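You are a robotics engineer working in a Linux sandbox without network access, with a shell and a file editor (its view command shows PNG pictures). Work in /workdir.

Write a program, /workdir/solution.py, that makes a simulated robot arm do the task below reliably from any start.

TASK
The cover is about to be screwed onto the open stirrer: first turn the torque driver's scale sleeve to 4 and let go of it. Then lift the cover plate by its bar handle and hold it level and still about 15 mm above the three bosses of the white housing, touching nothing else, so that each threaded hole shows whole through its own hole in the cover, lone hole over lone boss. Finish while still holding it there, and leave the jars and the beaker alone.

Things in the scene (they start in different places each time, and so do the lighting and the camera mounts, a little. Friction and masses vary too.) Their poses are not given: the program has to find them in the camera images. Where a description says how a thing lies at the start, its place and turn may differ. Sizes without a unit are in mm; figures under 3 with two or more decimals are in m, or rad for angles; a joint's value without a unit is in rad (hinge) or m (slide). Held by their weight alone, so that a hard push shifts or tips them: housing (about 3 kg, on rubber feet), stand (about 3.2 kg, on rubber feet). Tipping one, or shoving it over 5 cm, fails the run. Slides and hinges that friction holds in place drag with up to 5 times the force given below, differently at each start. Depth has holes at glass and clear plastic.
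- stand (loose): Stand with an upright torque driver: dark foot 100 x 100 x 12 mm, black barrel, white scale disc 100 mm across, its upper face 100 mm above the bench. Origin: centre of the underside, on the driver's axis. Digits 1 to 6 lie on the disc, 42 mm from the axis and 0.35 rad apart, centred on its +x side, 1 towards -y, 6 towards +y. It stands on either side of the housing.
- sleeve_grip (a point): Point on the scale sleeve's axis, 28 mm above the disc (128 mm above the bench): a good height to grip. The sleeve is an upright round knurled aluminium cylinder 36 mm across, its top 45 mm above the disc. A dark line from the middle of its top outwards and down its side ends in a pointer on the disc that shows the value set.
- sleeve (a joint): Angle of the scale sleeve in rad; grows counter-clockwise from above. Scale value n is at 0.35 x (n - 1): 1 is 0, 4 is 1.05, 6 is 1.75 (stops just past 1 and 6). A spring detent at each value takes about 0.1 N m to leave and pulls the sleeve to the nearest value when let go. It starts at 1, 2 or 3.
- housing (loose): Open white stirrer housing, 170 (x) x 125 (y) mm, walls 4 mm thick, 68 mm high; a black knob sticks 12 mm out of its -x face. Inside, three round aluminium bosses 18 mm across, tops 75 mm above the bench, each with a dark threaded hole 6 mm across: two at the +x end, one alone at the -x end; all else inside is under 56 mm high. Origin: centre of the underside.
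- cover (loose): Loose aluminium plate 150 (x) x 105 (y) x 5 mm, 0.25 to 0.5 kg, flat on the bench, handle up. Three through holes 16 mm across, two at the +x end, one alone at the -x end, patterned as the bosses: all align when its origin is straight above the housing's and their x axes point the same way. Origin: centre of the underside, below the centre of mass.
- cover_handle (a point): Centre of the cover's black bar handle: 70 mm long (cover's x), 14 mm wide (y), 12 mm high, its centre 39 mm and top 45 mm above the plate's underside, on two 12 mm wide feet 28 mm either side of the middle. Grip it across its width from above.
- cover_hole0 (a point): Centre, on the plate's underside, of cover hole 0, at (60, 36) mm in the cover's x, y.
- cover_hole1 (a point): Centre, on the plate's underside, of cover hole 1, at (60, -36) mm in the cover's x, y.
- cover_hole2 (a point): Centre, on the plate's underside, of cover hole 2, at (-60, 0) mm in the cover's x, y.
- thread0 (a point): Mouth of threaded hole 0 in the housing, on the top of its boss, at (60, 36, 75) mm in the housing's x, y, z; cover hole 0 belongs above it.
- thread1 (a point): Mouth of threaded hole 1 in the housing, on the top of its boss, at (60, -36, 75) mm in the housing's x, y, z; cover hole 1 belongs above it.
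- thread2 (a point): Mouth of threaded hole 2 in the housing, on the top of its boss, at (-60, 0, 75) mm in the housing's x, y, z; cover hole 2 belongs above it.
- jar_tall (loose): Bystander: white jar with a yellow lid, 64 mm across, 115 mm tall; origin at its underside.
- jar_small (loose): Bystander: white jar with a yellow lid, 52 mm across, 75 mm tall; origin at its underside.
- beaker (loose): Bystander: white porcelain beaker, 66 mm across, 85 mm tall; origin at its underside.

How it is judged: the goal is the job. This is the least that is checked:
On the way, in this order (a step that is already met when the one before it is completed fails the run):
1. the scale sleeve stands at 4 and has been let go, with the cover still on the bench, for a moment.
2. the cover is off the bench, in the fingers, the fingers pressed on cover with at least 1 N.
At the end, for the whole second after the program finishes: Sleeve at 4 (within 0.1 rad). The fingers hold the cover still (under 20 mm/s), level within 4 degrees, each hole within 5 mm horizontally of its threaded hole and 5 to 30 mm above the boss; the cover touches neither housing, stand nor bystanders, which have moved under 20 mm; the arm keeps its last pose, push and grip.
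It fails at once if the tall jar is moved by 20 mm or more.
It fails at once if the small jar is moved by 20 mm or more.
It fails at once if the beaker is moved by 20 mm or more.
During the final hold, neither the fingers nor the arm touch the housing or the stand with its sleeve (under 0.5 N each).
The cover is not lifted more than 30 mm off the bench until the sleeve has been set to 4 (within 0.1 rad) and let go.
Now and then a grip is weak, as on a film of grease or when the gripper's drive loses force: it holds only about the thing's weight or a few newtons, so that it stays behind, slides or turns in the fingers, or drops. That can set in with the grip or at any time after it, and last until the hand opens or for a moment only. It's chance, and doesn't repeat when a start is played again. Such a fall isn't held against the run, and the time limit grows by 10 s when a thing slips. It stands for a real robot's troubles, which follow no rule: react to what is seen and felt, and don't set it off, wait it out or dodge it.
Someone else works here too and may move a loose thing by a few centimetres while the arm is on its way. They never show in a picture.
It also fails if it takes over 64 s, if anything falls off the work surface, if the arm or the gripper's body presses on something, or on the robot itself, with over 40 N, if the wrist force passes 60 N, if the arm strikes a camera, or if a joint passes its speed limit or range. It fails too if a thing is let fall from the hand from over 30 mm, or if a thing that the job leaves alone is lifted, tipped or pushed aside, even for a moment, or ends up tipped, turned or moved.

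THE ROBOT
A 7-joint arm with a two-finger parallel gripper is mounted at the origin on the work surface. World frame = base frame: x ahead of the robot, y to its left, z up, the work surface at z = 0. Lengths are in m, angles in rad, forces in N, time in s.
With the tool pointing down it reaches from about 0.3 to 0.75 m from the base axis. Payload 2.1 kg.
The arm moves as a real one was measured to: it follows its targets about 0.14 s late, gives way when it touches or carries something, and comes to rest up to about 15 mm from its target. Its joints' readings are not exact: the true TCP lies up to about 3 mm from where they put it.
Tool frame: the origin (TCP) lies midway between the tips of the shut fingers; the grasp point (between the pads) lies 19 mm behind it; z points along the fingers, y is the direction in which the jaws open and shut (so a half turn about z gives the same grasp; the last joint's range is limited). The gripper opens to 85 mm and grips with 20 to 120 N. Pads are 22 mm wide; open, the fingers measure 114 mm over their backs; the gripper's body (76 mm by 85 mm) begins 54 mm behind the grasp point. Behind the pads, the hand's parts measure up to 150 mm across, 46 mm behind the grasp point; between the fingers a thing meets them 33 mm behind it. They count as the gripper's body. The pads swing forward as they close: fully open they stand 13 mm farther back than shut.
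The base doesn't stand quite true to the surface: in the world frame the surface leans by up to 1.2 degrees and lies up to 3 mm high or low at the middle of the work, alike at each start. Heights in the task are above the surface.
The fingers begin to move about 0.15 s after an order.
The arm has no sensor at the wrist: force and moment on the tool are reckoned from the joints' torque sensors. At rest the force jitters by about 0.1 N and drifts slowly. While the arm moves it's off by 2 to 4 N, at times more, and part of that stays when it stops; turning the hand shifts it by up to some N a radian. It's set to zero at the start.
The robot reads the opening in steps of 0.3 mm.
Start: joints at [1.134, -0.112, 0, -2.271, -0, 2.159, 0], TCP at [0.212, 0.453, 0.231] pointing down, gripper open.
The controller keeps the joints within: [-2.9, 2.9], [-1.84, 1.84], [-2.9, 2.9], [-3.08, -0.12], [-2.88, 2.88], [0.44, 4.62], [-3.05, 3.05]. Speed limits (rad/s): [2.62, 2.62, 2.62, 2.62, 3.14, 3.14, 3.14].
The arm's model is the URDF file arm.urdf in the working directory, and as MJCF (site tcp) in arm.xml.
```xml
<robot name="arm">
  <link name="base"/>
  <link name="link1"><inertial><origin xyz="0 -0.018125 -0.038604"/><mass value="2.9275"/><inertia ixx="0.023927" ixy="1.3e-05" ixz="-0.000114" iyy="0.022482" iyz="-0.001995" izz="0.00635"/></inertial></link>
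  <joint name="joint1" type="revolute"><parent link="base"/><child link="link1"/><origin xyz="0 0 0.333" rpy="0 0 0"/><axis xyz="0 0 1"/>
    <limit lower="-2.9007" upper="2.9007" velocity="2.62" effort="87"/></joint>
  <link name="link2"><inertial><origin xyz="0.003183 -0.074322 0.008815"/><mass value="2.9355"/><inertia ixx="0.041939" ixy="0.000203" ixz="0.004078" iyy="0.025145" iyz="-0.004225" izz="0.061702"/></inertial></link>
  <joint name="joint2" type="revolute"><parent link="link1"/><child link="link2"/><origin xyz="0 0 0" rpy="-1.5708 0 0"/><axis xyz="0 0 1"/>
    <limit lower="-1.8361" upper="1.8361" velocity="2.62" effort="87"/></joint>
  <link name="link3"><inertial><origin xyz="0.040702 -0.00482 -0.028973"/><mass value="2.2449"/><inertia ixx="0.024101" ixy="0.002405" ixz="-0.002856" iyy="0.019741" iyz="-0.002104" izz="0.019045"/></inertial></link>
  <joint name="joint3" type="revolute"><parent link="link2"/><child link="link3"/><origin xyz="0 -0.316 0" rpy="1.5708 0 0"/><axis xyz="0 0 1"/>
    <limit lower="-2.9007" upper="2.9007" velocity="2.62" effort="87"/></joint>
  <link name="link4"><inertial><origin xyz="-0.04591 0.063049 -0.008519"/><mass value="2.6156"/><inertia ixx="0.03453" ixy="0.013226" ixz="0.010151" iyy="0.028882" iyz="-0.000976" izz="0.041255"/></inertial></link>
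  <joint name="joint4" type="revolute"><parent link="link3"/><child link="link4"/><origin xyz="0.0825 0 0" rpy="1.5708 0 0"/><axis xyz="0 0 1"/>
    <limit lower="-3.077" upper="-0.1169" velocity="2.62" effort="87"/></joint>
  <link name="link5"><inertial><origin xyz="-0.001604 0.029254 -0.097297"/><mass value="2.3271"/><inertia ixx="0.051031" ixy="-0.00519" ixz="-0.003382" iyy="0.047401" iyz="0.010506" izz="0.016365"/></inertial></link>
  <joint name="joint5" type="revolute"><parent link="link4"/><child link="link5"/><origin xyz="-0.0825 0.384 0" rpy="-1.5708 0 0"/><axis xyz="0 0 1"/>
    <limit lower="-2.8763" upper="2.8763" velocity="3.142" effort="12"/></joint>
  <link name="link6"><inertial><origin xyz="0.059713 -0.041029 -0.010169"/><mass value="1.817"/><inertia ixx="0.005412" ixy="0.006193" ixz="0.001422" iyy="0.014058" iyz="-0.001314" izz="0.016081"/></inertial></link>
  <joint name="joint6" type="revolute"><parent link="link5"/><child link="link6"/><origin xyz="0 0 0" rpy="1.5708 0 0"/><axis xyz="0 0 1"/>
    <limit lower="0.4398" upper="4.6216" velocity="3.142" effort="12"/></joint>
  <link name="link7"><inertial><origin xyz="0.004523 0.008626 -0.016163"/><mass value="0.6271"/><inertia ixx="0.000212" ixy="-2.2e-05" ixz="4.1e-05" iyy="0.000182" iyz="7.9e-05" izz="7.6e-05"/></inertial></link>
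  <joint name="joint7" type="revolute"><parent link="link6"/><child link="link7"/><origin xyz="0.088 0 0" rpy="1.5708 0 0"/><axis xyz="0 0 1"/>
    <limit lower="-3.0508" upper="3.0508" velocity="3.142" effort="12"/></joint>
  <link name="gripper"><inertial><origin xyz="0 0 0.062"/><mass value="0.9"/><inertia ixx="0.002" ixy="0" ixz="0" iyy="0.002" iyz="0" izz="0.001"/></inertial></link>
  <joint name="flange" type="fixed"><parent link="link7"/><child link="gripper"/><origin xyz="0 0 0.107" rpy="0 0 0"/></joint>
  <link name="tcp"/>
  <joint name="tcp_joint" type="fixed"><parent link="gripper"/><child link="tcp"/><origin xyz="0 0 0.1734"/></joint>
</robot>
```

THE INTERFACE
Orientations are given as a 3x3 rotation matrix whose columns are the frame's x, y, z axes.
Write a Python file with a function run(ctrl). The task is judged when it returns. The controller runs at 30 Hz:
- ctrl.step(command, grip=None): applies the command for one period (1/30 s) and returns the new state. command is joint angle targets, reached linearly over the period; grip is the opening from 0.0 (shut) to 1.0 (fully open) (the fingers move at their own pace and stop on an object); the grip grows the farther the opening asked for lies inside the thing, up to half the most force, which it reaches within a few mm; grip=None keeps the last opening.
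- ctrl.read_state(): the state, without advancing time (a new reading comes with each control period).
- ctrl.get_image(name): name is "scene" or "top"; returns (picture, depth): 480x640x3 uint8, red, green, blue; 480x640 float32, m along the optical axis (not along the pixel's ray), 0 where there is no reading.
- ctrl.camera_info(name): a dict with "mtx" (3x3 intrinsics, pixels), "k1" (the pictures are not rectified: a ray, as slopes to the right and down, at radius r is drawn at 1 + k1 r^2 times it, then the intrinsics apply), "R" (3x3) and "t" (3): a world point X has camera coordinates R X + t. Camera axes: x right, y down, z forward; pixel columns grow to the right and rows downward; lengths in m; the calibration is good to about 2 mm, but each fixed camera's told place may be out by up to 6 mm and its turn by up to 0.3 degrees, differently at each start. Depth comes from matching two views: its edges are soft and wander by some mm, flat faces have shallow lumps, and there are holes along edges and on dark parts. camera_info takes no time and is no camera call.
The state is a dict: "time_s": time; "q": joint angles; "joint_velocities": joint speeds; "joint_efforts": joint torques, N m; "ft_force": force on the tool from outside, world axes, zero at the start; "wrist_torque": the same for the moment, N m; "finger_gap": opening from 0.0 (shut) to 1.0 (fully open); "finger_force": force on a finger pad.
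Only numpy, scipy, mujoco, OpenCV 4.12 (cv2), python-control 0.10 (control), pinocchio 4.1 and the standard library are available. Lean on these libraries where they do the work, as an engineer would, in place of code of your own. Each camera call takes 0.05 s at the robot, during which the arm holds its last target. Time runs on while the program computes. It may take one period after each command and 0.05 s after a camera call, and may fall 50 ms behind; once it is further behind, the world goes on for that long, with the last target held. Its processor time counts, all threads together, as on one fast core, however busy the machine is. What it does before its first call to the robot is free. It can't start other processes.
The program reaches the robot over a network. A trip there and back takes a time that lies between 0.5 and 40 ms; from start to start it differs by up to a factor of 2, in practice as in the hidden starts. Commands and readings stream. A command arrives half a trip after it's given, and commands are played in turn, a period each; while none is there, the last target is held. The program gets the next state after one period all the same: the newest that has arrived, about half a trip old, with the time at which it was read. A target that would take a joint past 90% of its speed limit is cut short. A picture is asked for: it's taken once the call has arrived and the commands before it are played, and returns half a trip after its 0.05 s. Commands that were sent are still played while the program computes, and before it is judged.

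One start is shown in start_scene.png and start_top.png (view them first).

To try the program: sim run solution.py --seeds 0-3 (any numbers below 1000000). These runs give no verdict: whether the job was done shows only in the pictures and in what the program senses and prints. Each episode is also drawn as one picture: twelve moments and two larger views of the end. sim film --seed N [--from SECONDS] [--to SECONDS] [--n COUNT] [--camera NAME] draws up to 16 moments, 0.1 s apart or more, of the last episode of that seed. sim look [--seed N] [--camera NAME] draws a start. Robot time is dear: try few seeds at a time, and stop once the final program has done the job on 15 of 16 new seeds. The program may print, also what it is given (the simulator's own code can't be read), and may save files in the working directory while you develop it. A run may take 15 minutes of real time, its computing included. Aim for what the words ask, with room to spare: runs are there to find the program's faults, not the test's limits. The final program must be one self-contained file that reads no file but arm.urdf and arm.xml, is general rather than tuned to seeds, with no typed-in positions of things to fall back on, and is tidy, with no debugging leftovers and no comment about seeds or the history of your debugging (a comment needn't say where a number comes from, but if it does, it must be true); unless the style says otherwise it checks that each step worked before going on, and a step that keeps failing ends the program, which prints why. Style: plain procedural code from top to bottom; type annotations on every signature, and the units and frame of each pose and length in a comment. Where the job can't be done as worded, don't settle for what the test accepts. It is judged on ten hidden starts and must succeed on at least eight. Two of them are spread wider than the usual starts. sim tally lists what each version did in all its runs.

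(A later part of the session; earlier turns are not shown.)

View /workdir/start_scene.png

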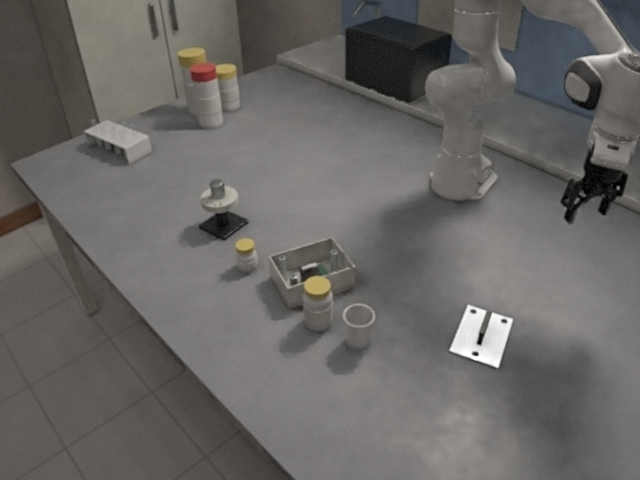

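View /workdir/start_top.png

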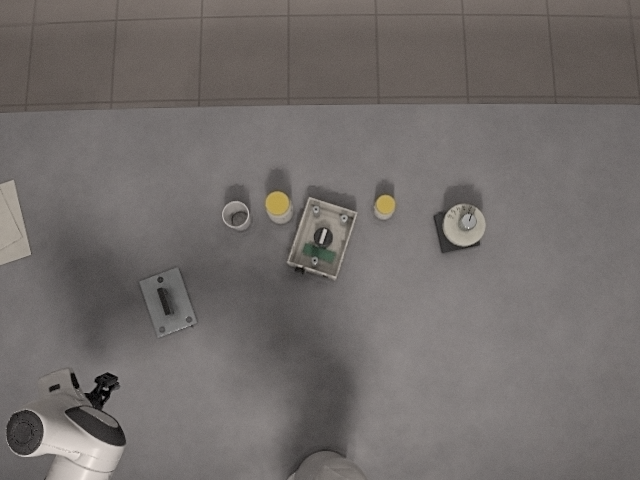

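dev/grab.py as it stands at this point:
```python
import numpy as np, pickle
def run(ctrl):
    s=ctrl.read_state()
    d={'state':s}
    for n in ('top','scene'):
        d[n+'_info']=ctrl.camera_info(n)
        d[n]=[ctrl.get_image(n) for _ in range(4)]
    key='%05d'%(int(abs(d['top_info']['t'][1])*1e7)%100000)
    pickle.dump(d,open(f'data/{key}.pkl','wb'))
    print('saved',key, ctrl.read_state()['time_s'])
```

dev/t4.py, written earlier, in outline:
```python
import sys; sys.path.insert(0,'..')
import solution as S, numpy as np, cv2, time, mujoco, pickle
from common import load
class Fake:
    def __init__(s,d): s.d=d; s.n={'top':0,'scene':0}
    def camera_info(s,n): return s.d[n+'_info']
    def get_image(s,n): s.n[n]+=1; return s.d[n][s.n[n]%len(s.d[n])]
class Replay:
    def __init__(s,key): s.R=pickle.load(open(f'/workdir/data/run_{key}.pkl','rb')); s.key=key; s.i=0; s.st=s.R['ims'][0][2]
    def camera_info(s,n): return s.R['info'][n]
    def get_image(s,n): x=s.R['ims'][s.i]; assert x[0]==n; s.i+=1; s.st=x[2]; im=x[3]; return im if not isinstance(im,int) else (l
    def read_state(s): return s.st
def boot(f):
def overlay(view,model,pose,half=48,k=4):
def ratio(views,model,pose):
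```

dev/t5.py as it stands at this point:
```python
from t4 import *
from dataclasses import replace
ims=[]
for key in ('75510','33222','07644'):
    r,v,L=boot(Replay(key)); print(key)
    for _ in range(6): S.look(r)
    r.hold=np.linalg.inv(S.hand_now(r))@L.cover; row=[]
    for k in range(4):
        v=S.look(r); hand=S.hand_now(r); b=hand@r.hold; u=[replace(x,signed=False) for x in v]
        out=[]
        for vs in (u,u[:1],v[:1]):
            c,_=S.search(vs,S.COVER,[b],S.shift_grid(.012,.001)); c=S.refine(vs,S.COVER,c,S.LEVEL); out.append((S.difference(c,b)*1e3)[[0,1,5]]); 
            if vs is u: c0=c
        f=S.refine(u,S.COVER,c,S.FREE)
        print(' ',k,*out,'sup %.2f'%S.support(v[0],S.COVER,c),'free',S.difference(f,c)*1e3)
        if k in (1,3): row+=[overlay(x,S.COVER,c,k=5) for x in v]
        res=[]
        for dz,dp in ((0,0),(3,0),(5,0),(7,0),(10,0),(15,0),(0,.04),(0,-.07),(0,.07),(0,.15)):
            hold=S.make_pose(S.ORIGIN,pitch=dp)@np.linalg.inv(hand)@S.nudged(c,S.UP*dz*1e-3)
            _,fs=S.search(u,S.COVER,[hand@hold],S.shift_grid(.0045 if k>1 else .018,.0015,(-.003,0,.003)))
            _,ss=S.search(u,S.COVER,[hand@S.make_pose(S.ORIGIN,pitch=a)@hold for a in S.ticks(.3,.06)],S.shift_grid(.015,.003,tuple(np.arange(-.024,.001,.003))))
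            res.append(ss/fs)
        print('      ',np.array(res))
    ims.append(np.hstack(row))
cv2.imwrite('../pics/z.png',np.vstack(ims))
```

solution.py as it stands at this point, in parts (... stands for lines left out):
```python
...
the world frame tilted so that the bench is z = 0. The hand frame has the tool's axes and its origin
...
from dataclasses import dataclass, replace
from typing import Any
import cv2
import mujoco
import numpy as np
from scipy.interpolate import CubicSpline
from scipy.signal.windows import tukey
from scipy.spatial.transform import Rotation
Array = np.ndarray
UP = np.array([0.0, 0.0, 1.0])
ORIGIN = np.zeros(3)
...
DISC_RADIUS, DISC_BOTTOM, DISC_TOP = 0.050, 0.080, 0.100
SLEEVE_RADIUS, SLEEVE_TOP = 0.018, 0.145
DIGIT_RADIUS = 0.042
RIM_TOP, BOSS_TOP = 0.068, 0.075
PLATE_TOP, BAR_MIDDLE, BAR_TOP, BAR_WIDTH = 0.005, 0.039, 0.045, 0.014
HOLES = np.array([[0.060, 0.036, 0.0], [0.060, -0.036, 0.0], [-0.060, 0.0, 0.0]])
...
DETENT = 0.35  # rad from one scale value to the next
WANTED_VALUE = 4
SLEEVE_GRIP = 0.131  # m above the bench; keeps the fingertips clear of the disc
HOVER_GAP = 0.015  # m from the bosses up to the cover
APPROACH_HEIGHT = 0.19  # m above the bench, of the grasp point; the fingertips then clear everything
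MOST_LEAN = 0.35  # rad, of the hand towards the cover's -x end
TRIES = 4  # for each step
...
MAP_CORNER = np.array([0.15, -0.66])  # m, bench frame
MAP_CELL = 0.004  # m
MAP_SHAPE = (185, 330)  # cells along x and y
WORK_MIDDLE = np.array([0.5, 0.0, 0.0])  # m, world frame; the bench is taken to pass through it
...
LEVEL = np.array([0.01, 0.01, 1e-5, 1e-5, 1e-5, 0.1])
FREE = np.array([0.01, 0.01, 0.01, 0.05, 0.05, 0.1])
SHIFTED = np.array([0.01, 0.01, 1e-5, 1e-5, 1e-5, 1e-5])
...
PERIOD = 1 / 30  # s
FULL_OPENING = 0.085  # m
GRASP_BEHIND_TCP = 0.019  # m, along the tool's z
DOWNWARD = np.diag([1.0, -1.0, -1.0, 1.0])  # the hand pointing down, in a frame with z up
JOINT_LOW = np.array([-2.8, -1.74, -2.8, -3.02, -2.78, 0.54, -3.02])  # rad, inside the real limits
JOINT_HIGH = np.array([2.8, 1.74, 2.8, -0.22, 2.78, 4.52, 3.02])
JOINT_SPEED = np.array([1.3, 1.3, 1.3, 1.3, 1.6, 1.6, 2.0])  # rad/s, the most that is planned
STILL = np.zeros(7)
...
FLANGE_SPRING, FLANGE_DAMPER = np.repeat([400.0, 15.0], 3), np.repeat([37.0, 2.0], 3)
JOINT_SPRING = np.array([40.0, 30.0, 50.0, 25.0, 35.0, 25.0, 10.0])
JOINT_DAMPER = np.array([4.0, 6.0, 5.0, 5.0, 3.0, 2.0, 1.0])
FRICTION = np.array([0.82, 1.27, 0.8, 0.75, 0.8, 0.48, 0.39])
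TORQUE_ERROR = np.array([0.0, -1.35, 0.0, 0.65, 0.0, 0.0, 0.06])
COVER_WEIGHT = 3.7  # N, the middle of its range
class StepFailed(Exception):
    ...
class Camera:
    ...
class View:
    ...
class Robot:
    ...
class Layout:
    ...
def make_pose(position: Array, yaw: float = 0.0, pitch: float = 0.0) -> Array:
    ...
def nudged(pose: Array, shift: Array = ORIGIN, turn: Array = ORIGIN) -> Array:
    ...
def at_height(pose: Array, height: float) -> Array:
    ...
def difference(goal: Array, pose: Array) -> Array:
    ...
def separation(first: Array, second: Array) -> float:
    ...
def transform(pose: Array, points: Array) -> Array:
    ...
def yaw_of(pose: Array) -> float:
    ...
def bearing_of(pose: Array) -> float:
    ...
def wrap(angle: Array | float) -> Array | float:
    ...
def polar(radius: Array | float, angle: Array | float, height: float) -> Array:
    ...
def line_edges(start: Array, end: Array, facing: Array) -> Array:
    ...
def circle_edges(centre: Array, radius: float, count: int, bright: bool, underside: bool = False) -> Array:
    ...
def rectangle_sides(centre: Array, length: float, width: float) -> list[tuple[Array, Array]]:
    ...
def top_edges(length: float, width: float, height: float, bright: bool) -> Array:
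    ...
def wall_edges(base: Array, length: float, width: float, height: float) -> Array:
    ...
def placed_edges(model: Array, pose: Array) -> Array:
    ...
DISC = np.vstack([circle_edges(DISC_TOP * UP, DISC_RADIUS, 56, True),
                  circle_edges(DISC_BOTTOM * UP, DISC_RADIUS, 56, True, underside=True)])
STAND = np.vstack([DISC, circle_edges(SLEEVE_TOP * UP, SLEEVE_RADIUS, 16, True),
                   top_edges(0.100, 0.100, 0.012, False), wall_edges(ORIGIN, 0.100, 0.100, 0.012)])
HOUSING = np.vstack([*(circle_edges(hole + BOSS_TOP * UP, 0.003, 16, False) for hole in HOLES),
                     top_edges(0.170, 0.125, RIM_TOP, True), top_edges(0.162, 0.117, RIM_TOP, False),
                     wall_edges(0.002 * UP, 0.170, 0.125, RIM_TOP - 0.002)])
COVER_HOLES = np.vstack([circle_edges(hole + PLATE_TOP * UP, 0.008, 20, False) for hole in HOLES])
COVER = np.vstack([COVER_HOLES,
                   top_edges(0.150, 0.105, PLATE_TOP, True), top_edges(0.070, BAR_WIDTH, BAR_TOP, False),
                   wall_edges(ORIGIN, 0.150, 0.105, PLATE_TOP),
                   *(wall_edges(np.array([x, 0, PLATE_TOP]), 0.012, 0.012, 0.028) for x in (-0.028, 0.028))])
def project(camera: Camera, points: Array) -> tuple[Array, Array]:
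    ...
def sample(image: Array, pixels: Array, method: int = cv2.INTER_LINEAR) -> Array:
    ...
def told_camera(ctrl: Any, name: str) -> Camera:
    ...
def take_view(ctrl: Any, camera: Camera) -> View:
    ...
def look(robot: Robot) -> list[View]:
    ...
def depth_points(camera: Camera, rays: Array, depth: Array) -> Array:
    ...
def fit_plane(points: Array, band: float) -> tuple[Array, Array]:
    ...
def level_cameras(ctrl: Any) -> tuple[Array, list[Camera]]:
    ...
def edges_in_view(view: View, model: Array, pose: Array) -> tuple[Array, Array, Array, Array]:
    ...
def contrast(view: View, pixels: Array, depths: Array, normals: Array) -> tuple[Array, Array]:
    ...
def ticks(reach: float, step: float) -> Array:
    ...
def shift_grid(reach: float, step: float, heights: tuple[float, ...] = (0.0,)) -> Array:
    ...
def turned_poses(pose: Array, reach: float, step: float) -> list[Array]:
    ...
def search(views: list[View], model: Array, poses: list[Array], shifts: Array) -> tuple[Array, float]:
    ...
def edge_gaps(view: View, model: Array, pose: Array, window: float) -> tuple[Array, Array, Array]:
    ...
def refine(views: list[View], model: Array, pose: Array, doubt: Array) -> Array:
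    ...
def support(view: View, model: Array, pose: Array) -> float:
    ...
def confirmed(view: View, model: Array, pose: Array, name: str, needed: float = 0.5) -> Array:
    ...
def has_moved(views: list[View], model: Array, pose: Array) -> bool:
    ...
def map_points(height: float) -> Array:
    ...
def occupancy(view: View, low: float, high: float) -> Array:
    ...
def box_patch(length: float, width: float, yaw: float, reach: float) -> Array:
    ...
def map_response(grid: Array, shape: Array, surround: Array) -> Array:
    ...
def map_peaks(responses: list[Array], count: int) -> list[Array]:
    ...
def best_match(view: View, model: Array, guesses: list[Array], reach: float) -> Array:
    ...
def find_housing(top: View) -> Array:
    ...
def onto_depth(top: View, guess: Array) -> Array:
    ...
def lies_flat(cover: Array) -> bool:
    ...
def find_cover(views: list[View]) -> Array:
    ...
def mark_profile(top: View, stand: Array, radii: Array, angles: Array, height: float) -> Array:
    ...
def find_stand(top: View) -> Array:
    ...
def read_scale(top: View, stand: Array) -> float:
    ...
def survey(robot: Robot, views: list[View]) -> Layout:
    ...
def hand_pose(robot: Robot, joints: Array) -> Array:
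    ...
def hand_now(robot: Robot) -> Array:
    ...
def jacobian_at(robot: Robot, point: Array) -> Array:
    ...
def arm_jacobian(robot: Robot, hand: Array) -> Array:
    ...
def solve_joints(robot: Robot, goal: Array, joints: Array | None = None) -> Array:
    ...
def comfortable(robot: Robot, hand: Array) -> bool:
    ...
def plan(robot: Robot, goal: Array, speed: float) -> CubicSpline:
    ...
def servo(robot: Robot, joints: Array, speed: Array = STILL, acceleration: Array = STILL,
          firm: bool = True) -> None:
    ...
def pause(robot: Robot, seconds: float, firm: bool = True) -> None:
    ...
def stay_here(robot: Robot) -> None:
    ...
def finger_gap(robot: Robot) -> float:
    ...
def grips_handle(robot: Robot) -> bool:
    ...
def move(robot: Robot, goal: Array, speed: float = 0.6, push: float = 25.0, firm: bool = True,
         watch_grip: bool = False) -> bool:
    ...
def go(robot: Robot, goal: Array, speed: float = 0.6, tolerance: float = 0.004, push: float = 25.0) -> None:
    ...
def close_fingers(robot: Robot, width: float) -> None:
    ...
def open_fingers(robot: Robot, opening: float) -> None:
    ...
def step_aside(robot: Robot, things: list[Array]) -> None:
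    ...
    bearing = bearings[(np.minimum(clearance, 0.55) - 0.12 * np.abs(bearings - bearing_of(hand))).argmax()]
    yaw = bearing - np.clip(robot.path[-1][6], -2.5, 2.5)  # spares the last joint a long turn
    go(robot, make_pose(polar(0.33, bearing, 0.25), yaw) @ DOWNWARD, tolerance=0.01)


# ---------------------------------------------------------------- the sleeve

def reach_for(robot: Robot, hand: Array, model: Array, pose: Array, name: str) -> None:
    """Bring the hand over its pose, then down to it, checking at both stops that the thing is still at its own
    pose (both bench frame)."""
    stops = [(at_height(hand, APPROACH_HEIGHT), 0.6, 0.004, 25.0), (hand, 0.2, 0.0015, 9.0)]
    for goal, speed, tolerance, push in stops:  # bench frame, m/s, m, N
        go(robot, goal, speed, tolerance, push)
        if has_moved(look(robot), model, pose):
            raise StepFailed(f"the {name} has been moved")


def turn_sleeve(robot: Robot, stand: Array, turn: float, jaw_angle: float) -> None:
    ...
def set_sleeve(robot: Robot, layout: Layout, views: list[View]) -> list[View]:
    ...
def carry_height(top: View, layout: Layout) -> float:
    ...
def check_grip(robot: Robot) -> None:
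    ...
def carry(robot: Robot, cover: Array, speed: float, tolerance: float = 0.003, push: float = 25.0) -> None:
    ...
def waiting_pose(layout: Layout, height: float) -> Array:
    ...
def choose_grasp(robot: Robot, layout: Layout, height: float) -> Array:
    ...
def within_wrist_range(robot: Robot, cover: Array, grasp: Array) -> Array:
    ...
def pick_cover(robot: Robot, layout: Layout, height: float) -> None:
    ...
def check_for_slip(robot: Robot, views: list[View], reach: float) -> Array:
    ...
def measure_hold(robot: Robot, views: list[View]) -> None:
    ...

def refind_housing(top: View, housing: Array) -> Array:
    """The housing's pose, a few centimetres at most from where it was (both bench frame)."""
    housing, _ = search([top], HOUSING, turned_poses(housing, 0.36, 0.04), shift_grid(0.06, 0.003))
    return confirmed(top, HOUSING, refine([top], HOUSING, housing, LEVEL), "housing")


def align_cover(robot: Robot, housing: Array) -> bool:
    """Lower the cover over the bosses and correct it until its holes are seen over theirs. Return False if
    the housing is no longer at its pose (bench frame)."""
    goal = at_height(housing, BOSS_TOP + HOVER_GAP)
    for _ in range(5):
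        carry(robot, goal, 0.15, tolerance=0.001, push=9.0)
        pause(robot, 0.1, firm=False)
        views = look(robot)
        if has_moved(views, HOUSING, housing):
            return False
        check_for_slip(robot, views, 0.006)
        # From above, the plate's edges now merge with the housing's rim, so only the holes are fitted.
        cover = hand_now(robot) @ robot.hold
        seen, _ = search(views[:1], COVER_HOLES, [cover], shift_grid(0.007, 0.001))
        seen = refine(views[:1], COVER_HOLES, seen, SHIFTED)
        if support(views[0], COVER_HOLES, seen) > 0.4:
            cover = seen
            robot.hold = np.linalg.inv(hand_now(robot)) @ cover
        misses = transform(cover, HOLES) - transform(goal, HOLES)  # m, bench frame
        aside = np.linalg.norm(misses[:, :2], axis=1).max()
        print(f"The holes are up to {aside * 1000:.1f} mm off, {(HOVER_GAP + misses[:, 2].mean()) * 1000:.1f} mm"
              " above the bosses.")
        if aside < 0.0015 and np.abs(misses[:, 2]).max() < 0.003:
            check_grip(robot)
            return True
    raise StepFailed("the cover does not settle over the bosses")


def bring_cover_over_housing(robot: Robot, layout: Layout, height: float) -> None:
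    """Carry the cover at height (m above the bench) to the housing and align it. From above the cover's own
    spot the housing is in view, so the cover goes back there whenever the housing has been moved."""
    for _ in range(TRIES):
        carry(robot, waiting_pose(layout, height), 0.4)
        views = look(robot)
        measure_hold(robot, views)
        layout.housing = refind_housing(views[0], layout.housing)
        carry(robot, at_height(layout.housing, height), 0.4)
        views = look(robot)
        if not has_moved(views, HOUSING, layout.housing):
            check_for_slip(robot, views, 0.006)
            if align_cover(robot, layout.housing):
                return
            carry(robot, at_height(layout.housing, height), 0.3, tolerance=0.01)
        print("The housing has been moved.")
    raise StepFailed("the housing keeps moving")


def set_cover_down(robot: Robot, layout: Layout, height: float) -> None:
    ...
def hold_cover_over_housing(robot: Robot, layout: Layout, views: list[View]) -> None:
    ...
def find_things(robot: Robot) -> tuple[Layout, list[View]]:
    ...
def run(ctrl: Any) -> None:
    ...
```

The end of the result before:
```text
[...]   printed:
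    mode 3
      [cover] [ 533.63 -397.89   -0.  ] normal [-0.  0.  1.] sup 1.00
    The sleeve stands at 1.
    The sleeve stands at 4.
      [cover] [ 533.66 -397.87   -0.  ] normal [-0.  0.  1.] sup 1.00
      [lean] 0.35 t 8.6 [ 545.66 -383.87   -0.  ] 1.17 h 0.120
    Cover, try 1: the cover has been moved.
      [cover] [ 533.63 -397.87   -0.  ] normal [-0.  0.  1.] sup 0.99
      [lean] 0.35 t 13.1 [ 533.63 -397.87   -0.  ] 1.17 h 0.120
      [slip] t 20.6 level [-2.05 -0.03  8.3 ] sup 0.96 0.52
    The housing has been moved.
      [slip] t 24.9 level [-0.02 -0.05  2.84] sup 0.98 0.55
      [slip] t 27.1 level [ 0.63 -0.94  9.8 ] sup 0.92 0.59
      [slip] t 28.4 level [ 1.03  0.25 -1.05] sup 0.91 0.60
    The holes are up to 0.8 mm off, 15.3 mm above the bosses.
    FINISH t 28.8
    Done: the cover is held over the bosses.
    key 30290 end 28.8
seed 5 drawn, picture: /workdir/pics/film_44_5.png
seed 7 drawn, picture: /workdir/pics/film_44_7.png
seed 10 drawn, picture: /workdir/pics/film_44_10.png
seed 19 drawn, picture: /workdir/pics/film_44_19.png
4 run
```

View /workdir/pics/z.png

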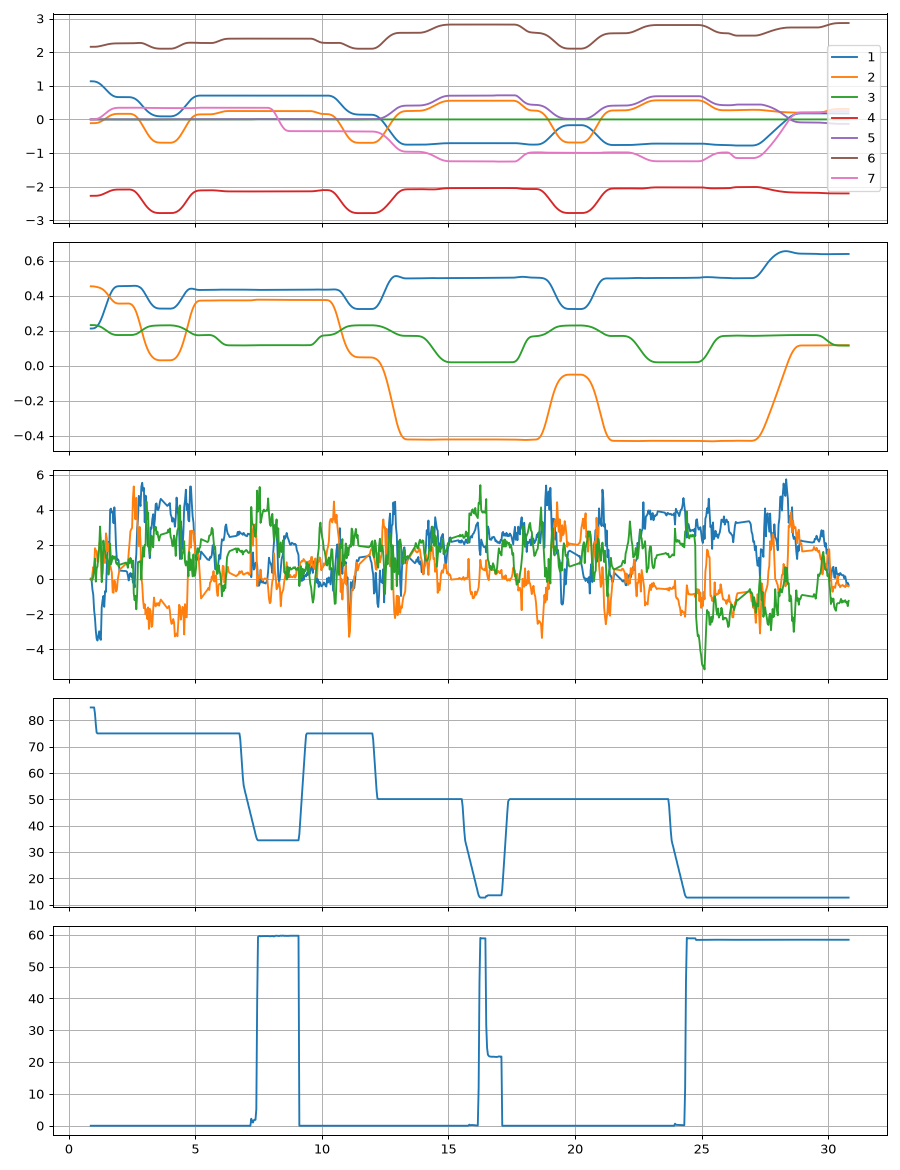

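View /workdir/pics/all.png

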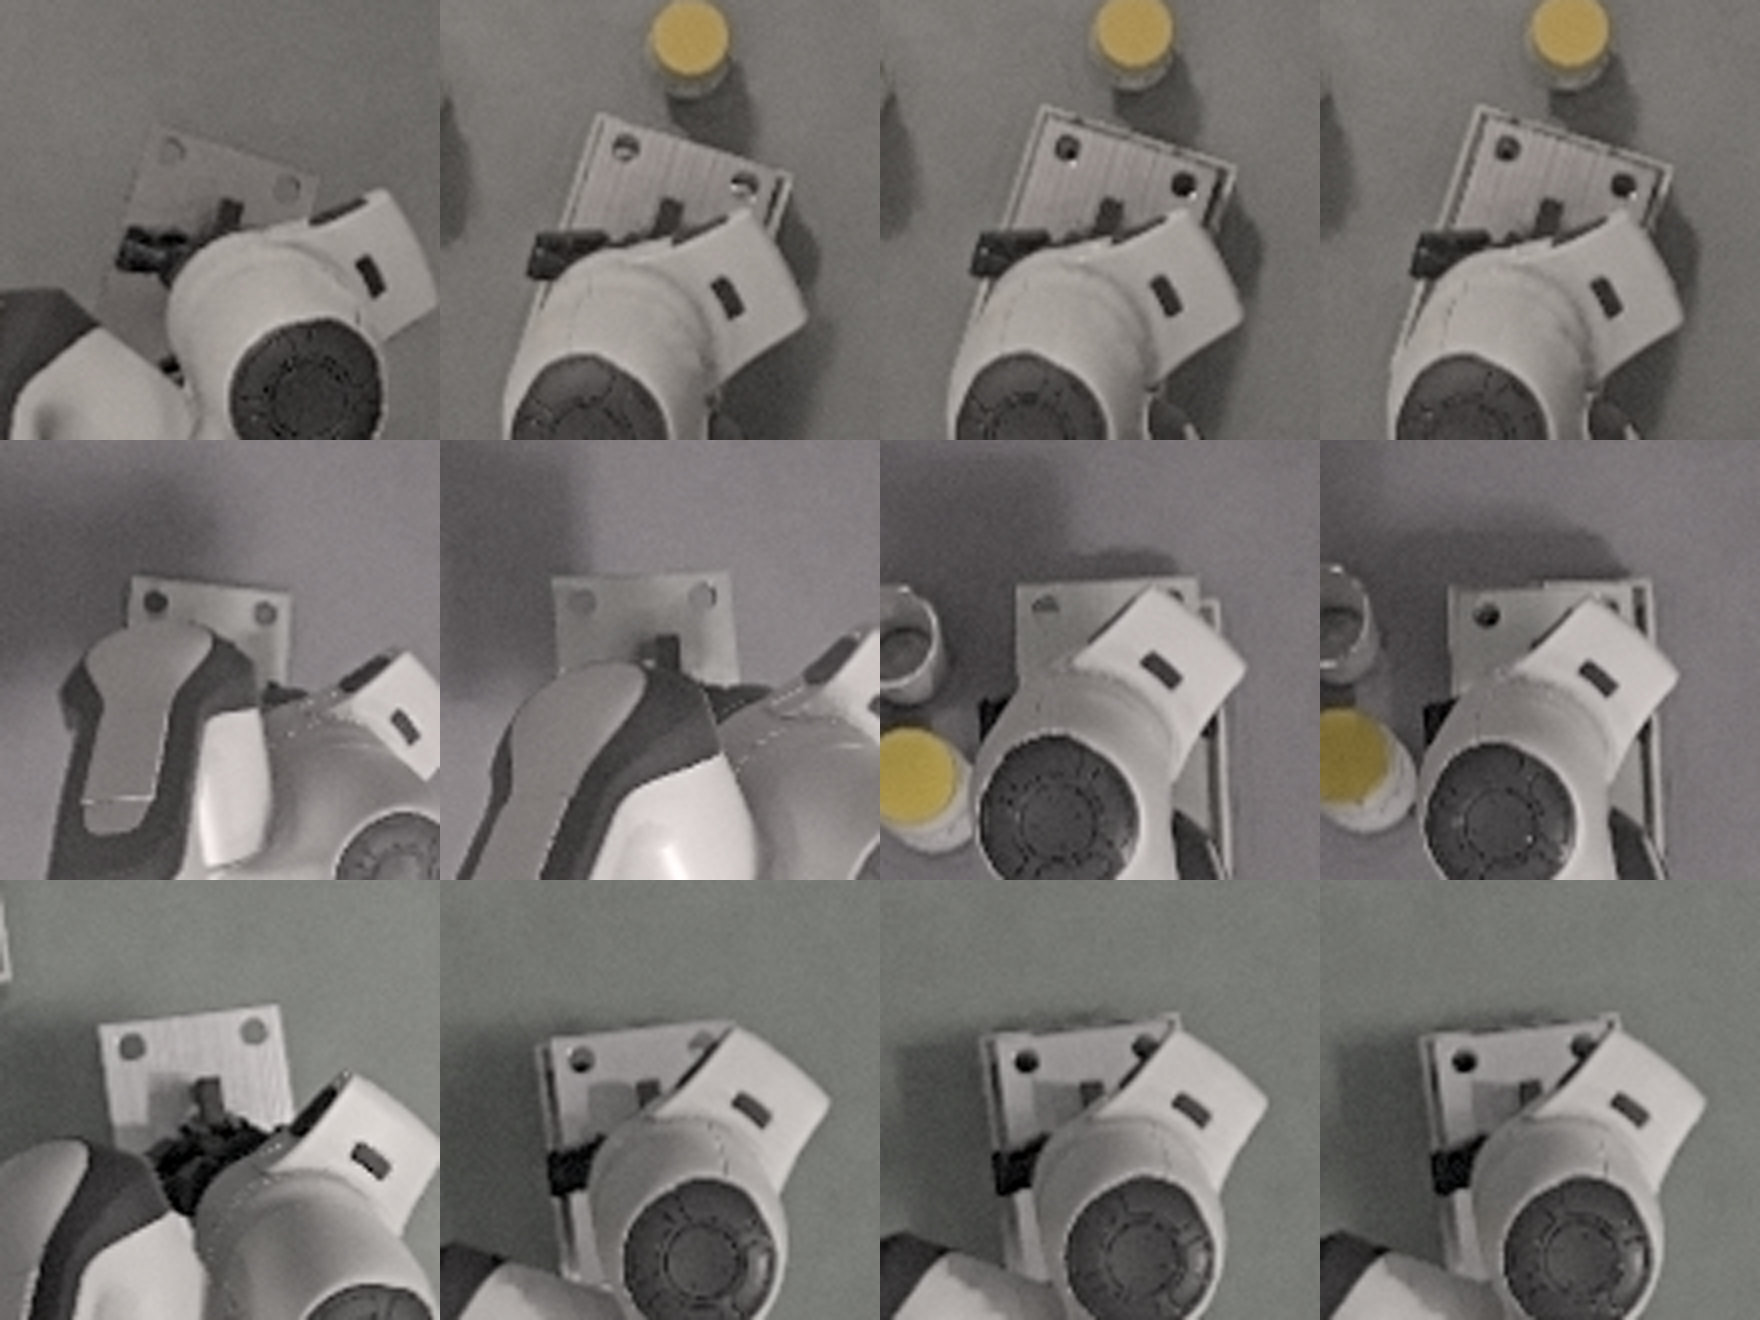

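```bash
cd /workdir; python3 - <<'E'
exec(open('/workdir/dev/ed.py').read())
between("def align_cover","def bring_cover_over_housing",'''def sight_holes(robot: Robot, views: list[View]) -> Array:
    """Pose (bench frame) of the cover held just over the bosses. From above, the plate's edges merge with the
    housing's rim there, so the holes have the last word unless the wrist hides them."""
    cover = hand_now(robot) @ robot.hold
    cover[:3, 3] = check_for_slip(robot, views, 0.006)[:3, 3]
    by_holes, _ = search(views[:1], COVER_HOLES, [cover], shift_grid(0.004, 0.001))
    by_holes = refine(views[:1], COVER_HOLES, by_holes, SHIFTED)
    return by_holes if support(views[0], COVER_HOLES, by_holes) > 0.4 else cover


def align_cover(robot: Robot, housing: Array) -> bool:
    """Lower the cover over the bosses and correct it until its holes are seen over theirs. Return False if
    the housing is no longer at its pose (bench frame)."""
    goal = at_height(housing, BOSS_TOP + HOVER_GAP)
    for allowed in (0.0015, 0.0015, 0.002, 0.0025, 0.0025):  # m
        carry(robot, goal, 0.15, tolerance=0.001, push=9.0)
        pause(robot, 0.1, firm=False)
        views = look(robot)
        if has_moved(views, HOUSING, housing):
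            return False
        cover = sight_holes(robot, views)
        robot.hold = np.linalg.inv(hand_now(robot)) @ cover
        misses = transform(cover, HOLES) - transform(goal, HOLES)  # m, bench frame
        aside, gap = np.linalg.norm(misses[:, :2], axis=1).max(), cover[2, 3] - BOSS_TOP  # m
        print(f"The holes are up to {aside * 1000:.1f} mm off, {gap * 1000:.1f} mm above the bosses.")
        if aside < allowed and np.abs(misses[:, 2]).max() < 0.003:
            check_grip(robot)
            return True
    raise StepFailed("the cover does not settle over the bosses")


''')
between("def reach_for","    for goal, speed, tolerance, push in stops",'''def reach_for(robot: Robot, hand: Array, model: Array, pose: Array, name: str) -> None:
    """Bring the hand over a thing, then down the thing's z axis to the hand pose, checking at both stops that
    the thing is still at its own pose (both bench frame)."""
    above = nudged(hand, pose[:3, 2] / pose[2, 2] * (APPROACH_HEIGHT - hand[2, 3]))
    stops = [(above, 0.6, 0.004, 25.0), (hand, 0.2, 0.0015, 9.0)]
''')
save()
E
mv data/index.txt data/index0.txt; sed -i 's/range(4)/range(2)/' dev/grab.py; sim run dev/grab.py --seeds 100-129 | grep -E "^seed|saved" | grep -v drawn | paste - - > data/index1.txt; cat data/index0.txt data/index1.txt > data/index.txt
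cd dev; cat > t9.py <<'E'
from t4 import *
D=load(); T=[]
for s in sorted(D):
    if s<100: continue
    try: r,v,L=boot(Fake(D[s]))
    except S.StepFailed as e: print(s,e); continue
    print(s,'val %.2f'%S.read_scale(v[0],L.stand),end=' ')
    for mo,p in ((S.HOUSING,L.housing),(S.COVER,L.cover),(S.STAND,L.stand)):
        print('|',p[:2,3],'%5.2f sup %.2f d %.1f mv %.2f'%(S.yaw_of(p),S.support(v[0],mo,p),S.separation(S.refine(v[1:],mo,p,S.LEVEL),p)*1e3,ratio(v[1:],mo,p)),end=' ')
    print()
    im=overlay(v[0],S.DISC[:0:99],L.stand,half=30,k=4) if 0 else None
    c=S.project(v[0].camera,L.stand[:3,3]+.1*S.UP)[0].round(); im=cv2.resize(cv2.getRectSubPix(D[s]['top'][0][0][...,::-1].copy(),(61,61),tuple(c)),None,fx=5,fy=5,interpolation=cv2.INTER_CUBIC)
    val=S.read_scale(v[0],L.stand)
    for n in range(1,7):
        q=(S.project(v[0].camera,S.transform(L.stand,S.polar(.056,(n-3.5)*.35,.1)))[0]-c+30.5)*5; cv2.putText(im,str(n),(int(q[0])-5,int(q[1])+5),0,.55,(0,0,255) if n==round(val) else (0,255,0),2)
    T.append(im)
while len(T)%6: T.append(T[0]*0)
cv2.imwrite('../pics/z.png',np.vstack([np.hstack(T[i:i+6]) for i in range(0,len(T),6)]))
E
OMP_NUM_THREADS=1 OPENBLAS_NUM_THREADS=1 python3 t9.py
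```

View /workdir/pics/z.png

```text
100 val 2.80 | [0.51 0.04] -0.10 sup 0.95 d 0.7 mv 1.00 | [ 0.54 -0.26] -3.12 sup 1.00 d 1.0 mv 0.99 | [0.46 0.41]  0.23 sup 0.65 d 2.7 mv 0.97 
101 val 2.85 | [ 0.62 -0.1 ] -0.37 sup 0.94 d 3.4 mv 1.00 | [0.5  0.25]  1.80 sup 1.00 d 1.6 mv 0.99 | [ 0.36 -0.37]  0.57 sup 0.74 d 1.8 mv 1.00 
102 val 3.00 | [ 0.54 -0.03]  0.29 sup 1.00 d 0.6 mv 1.00 | [0.58 0.26]  0.04 sup 0.98 d 0.6 mv 1.02 | [ 0.4  -0.25] -0.23 sup 0.73 d 3.7 mv 0.99 
103 val 2.05 | [0.6  0.04]  0.29 sup 0.86 d 0.4 mv 1.00 | [ 0.53 -0.35] -1.32 sup 1.00 d 0.6 mv 1.00 | [0.5  0.33]  0.01 sup 0.81 d 1.4 mv 1.07 
104 val 3.15 | [0.48 0.09]  0.34 sup 0.89 d 1.1 mv 1.00 | [ 0.48 -0.41]  1.68 sup 0.99 d 1.9 mv 1.00 | [0.37 0.36]  0.26 sup 0.77 d 0.5 mv 0.99 
105 val 1.95 | [ 0.6  -0.05] -0.10 sup 0.97 d 0.3 mv 0.98 | [0.59 0.22] -2.49 sup 0.99 d 1.3 mv 0.94 | [ 0.48 -0.42] -0.36 sup 0.66 d 0.9 mv 0.99 
106 val 1.00 | [0.52 0.04] -0.03 sup 1.00 d 1.0 mv 0.97 | [ 0.58 -0.26]  2.21 sup 1.00 d 0.6 mv 0.99 | [0.46 0.37]  0.30 sup 0.66 d 2.2 mv 1.00 
107 val 2.90 | [ 0.54 -0.07]  0.19 sup 0.94 d 0.3 mv 1.00 | [0.6  0.26] -2.39 sup 1.00 d 0.6 mv 1.00 | [ 0.37 -0.26]  0.20 sup 0.90 d 1.1 mv 1.00 
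108 val 1.80 | [ 0.51 -0.03]  0.26 sup 1.00 d 0.9 mv 0.95 | [0.46 0.33] -0.35 sup 1.00 d 0.7 mv 1.00 | [ 0.57 -0.36] -0.44 sup 0.70 d 3.3 mv 0.99 
109 val 1.90 | [ 0.55 -0.08]  0.33 sup 0.93 d 2.4 mv 0.98 | [0.44 0.38] -1.84 sup 1.00 d 0.6 mv 0.98 | [ 0.39 -0.29] -0.18 sup 0.73 d 4.1 mv 0.99 
110 val 2.15 | [ 0.61 -0.06]  0.29 sup 0.99 d 0.7 mv 1.00 | [ 0.35 -0.35]  2.68 sup 0.95 d 1.7 mv 1.02 | [0.4 0.2] -0.33 sup 0.88 d 1.3 mv 1.00 
111 val 3.25 | [ 0.62 -0.11]  0.12 sup 0.90 d 0.5 mv 1.03 | [ 0.37 -0.37] -0.07 sup 0.98 d 1.4 mv 1.00 | [0.47 0.36]  0.28 sup 0.80 d 0.6 mv 1.00 
112 val 1.10 | [0.64 0.01] -0.38 sup 0.98 d 1.0 mv 0.98 | [ 0.51 -0.28] -0.30 sup 0.99 d 2.3 mv 1.07 | [0.33 0.37] -0.24 sup 0.72 d 1.0 mv 0.97 
113 val 1.85 | [ 0.5  -0.05] -0.00 sup 0.87 d 1.1 mv 0.99 | [0.51 0.36]  0.25 sup 1.00 d 0.4 mv 1.00 | [ 0.42 -0.34] -0.18 sup 0.71 d 3.6 mv 1.00 
114 val 2.00 | [0.61 0.05] -0.37 sup 1.00 d 1.1 mv 0.99 | [ 0.55 -0.31]  0.57 sup 1.00 d 2.4 mv 0.99 | [0.41 0.19]  0.31 sup 0.79 d 1.3 mv 0.99 
115 val 0.80 | [ 0.63 -0.07]  0.26 sup 1.00 d 0.6 mv 1.00 | [0.49 0.25]  3.00 sup 1.00 d 1.9 mv 0.99 | [ 0.37 -0.37] -0.09 sup 0.76 d 1.8 mv 0.99 
116 val 0.85 | [ 0.53 -0.08]  0.36 sup 0.91 d 0.6 mv 0.99 | [0.47 0.27] -1.97 sup 0.99 d 1.0 mv 0.98 | [ 0.5  -0.31] -0.16 sup 0.82 d 2.3 mv 0.97 
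117 val 1.95 | [0.51 0.06] -0.12 sup 0.91 d 0.6 mv 1.00 | [0.59 0.26]  1.18 sup 0.99 d 0.5 mv 0.94 | [ 0.53 -0.23]  0.22 sup 0.67 d 1.1 mv 1.00 
118 val 3.00 | [0.61 0.07] -0.01 sup 0.93 d 0.9 mv 1.00 | [0.51 0.28] -1.23 sup 0.99 d 0.8 mv 1.00 | [ 0.54 -0.4 ]  0.18 sup 0.69 d 1.0 mv 0.98 
119 val 3.10 | [0.48 0.04] -0.35 sup 0.88 d 2.3 mv 1.04 | [ 0.43 -0.33]  1.06 sup 0.99 d 0.8 mv 0.98 | [0.4  0.32] -0.26 sup 0.77 d 0.4 mv 0.99 
120 val 1.85 | [ 0.52 -0.04] -0.05 sup 0.92 d 1.4 mv 1.00 | [0.49 0.27] -2.44 sup 1.00 d 0.8 mv 1.00 | [ 0.45 -0.34]  0.04 sup 0.80 d 1.4 mv 1.01 
121 val 2.10 | [ 0.54 -0.02] -0.29 sup 0.99 d 1.6 mv 0.98 | [ 0.35 -0.34]  2.82 sup 1.00 d 2.5 mv 0.99 | [0.4  0.27] -0.37 sup 0.81 d 1.2 mv 1.00 
122 val 1.00 | [ 0.61 -0.06] -0.24 sup 0.99 d 1.0 mv 0.97 | [ 0.51 -0.32] -0.76 sup 1.00 d 2.1 mv 0.98 | [0.48 0.32]  0.38 sup 0.65 d 1.5 mv 1.02 
123 val 1.20 | [ 0.59 -0.14] -0.25 sup 0.92 d 2.2 mv 0.99 | [0.54 0.4 ] -1.66 sup 1.00 d 0.9 mv 1.00 | [ 0.51 -0.29] -0.52 sup 0.77 d 2.2 mv 0.98 
124 val 1.10 | [0.5  0.03] -0.04 sup 0.89 d 0.8 mv 1.01 | [ 0.45 -0.32]  1.10 sup 0.97 d 0.3 mv 0.99 | [0.46 0.31] -0.05 sup 0.73 d 1.9 mv 0.98 
125 val 0.90 | [0.61 0.04] -0.25 sup 0.95 d 0.8 mv 0.97 | [0.52 0.38]  1.11 sup 0.99 d 1.3 mv 0.94 | [ 0.42 -0.24]  0.26 sup 0.88 d 1.3 mv 0.99 
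126 val 2.75 | [0.56 0.06]  0.33 sup 1.00 d 1.2 mv 0.99 | [0.55 0.31]  2.83 sup 0.98 d 1.0 mv 0.97 | [ 0.37 -0.34] -0.39 sup 0.75 d 1.8 mv 1.02 
127 val 2.00 | [0.65 0.01] -0.16 sup 0.97 d 0.7 mv 0.99 | [ 0.52 -0.35] -3.08 sup 0.99 d 0.4 mv 1.00 | [0.57 0.26] -0.13 sup 0.64 d 1.8 mv 1.00 
128 val 2.15 | [0.53 0.14]  0.01 sup 0.92 d 0.4 mv 1.00 | [ 0.46 -0.3 ]  3.00 sup 0.99 d 1.1 mv 0.96 | [0.47 0.37]  0.50 sup 0.81 d 1.0 mv 1.00 
129 val 2.85 | [0.52 0.1 ] -0.07 sup 0.84 d 1.0 mv 1.03 | [0.43 0.36] -0.66 sup 1.00 d 0.6 mv 1.00 | [ 0.43 -0.37]  0.43 sup 0.81 d 2.2 mv 1.00
```

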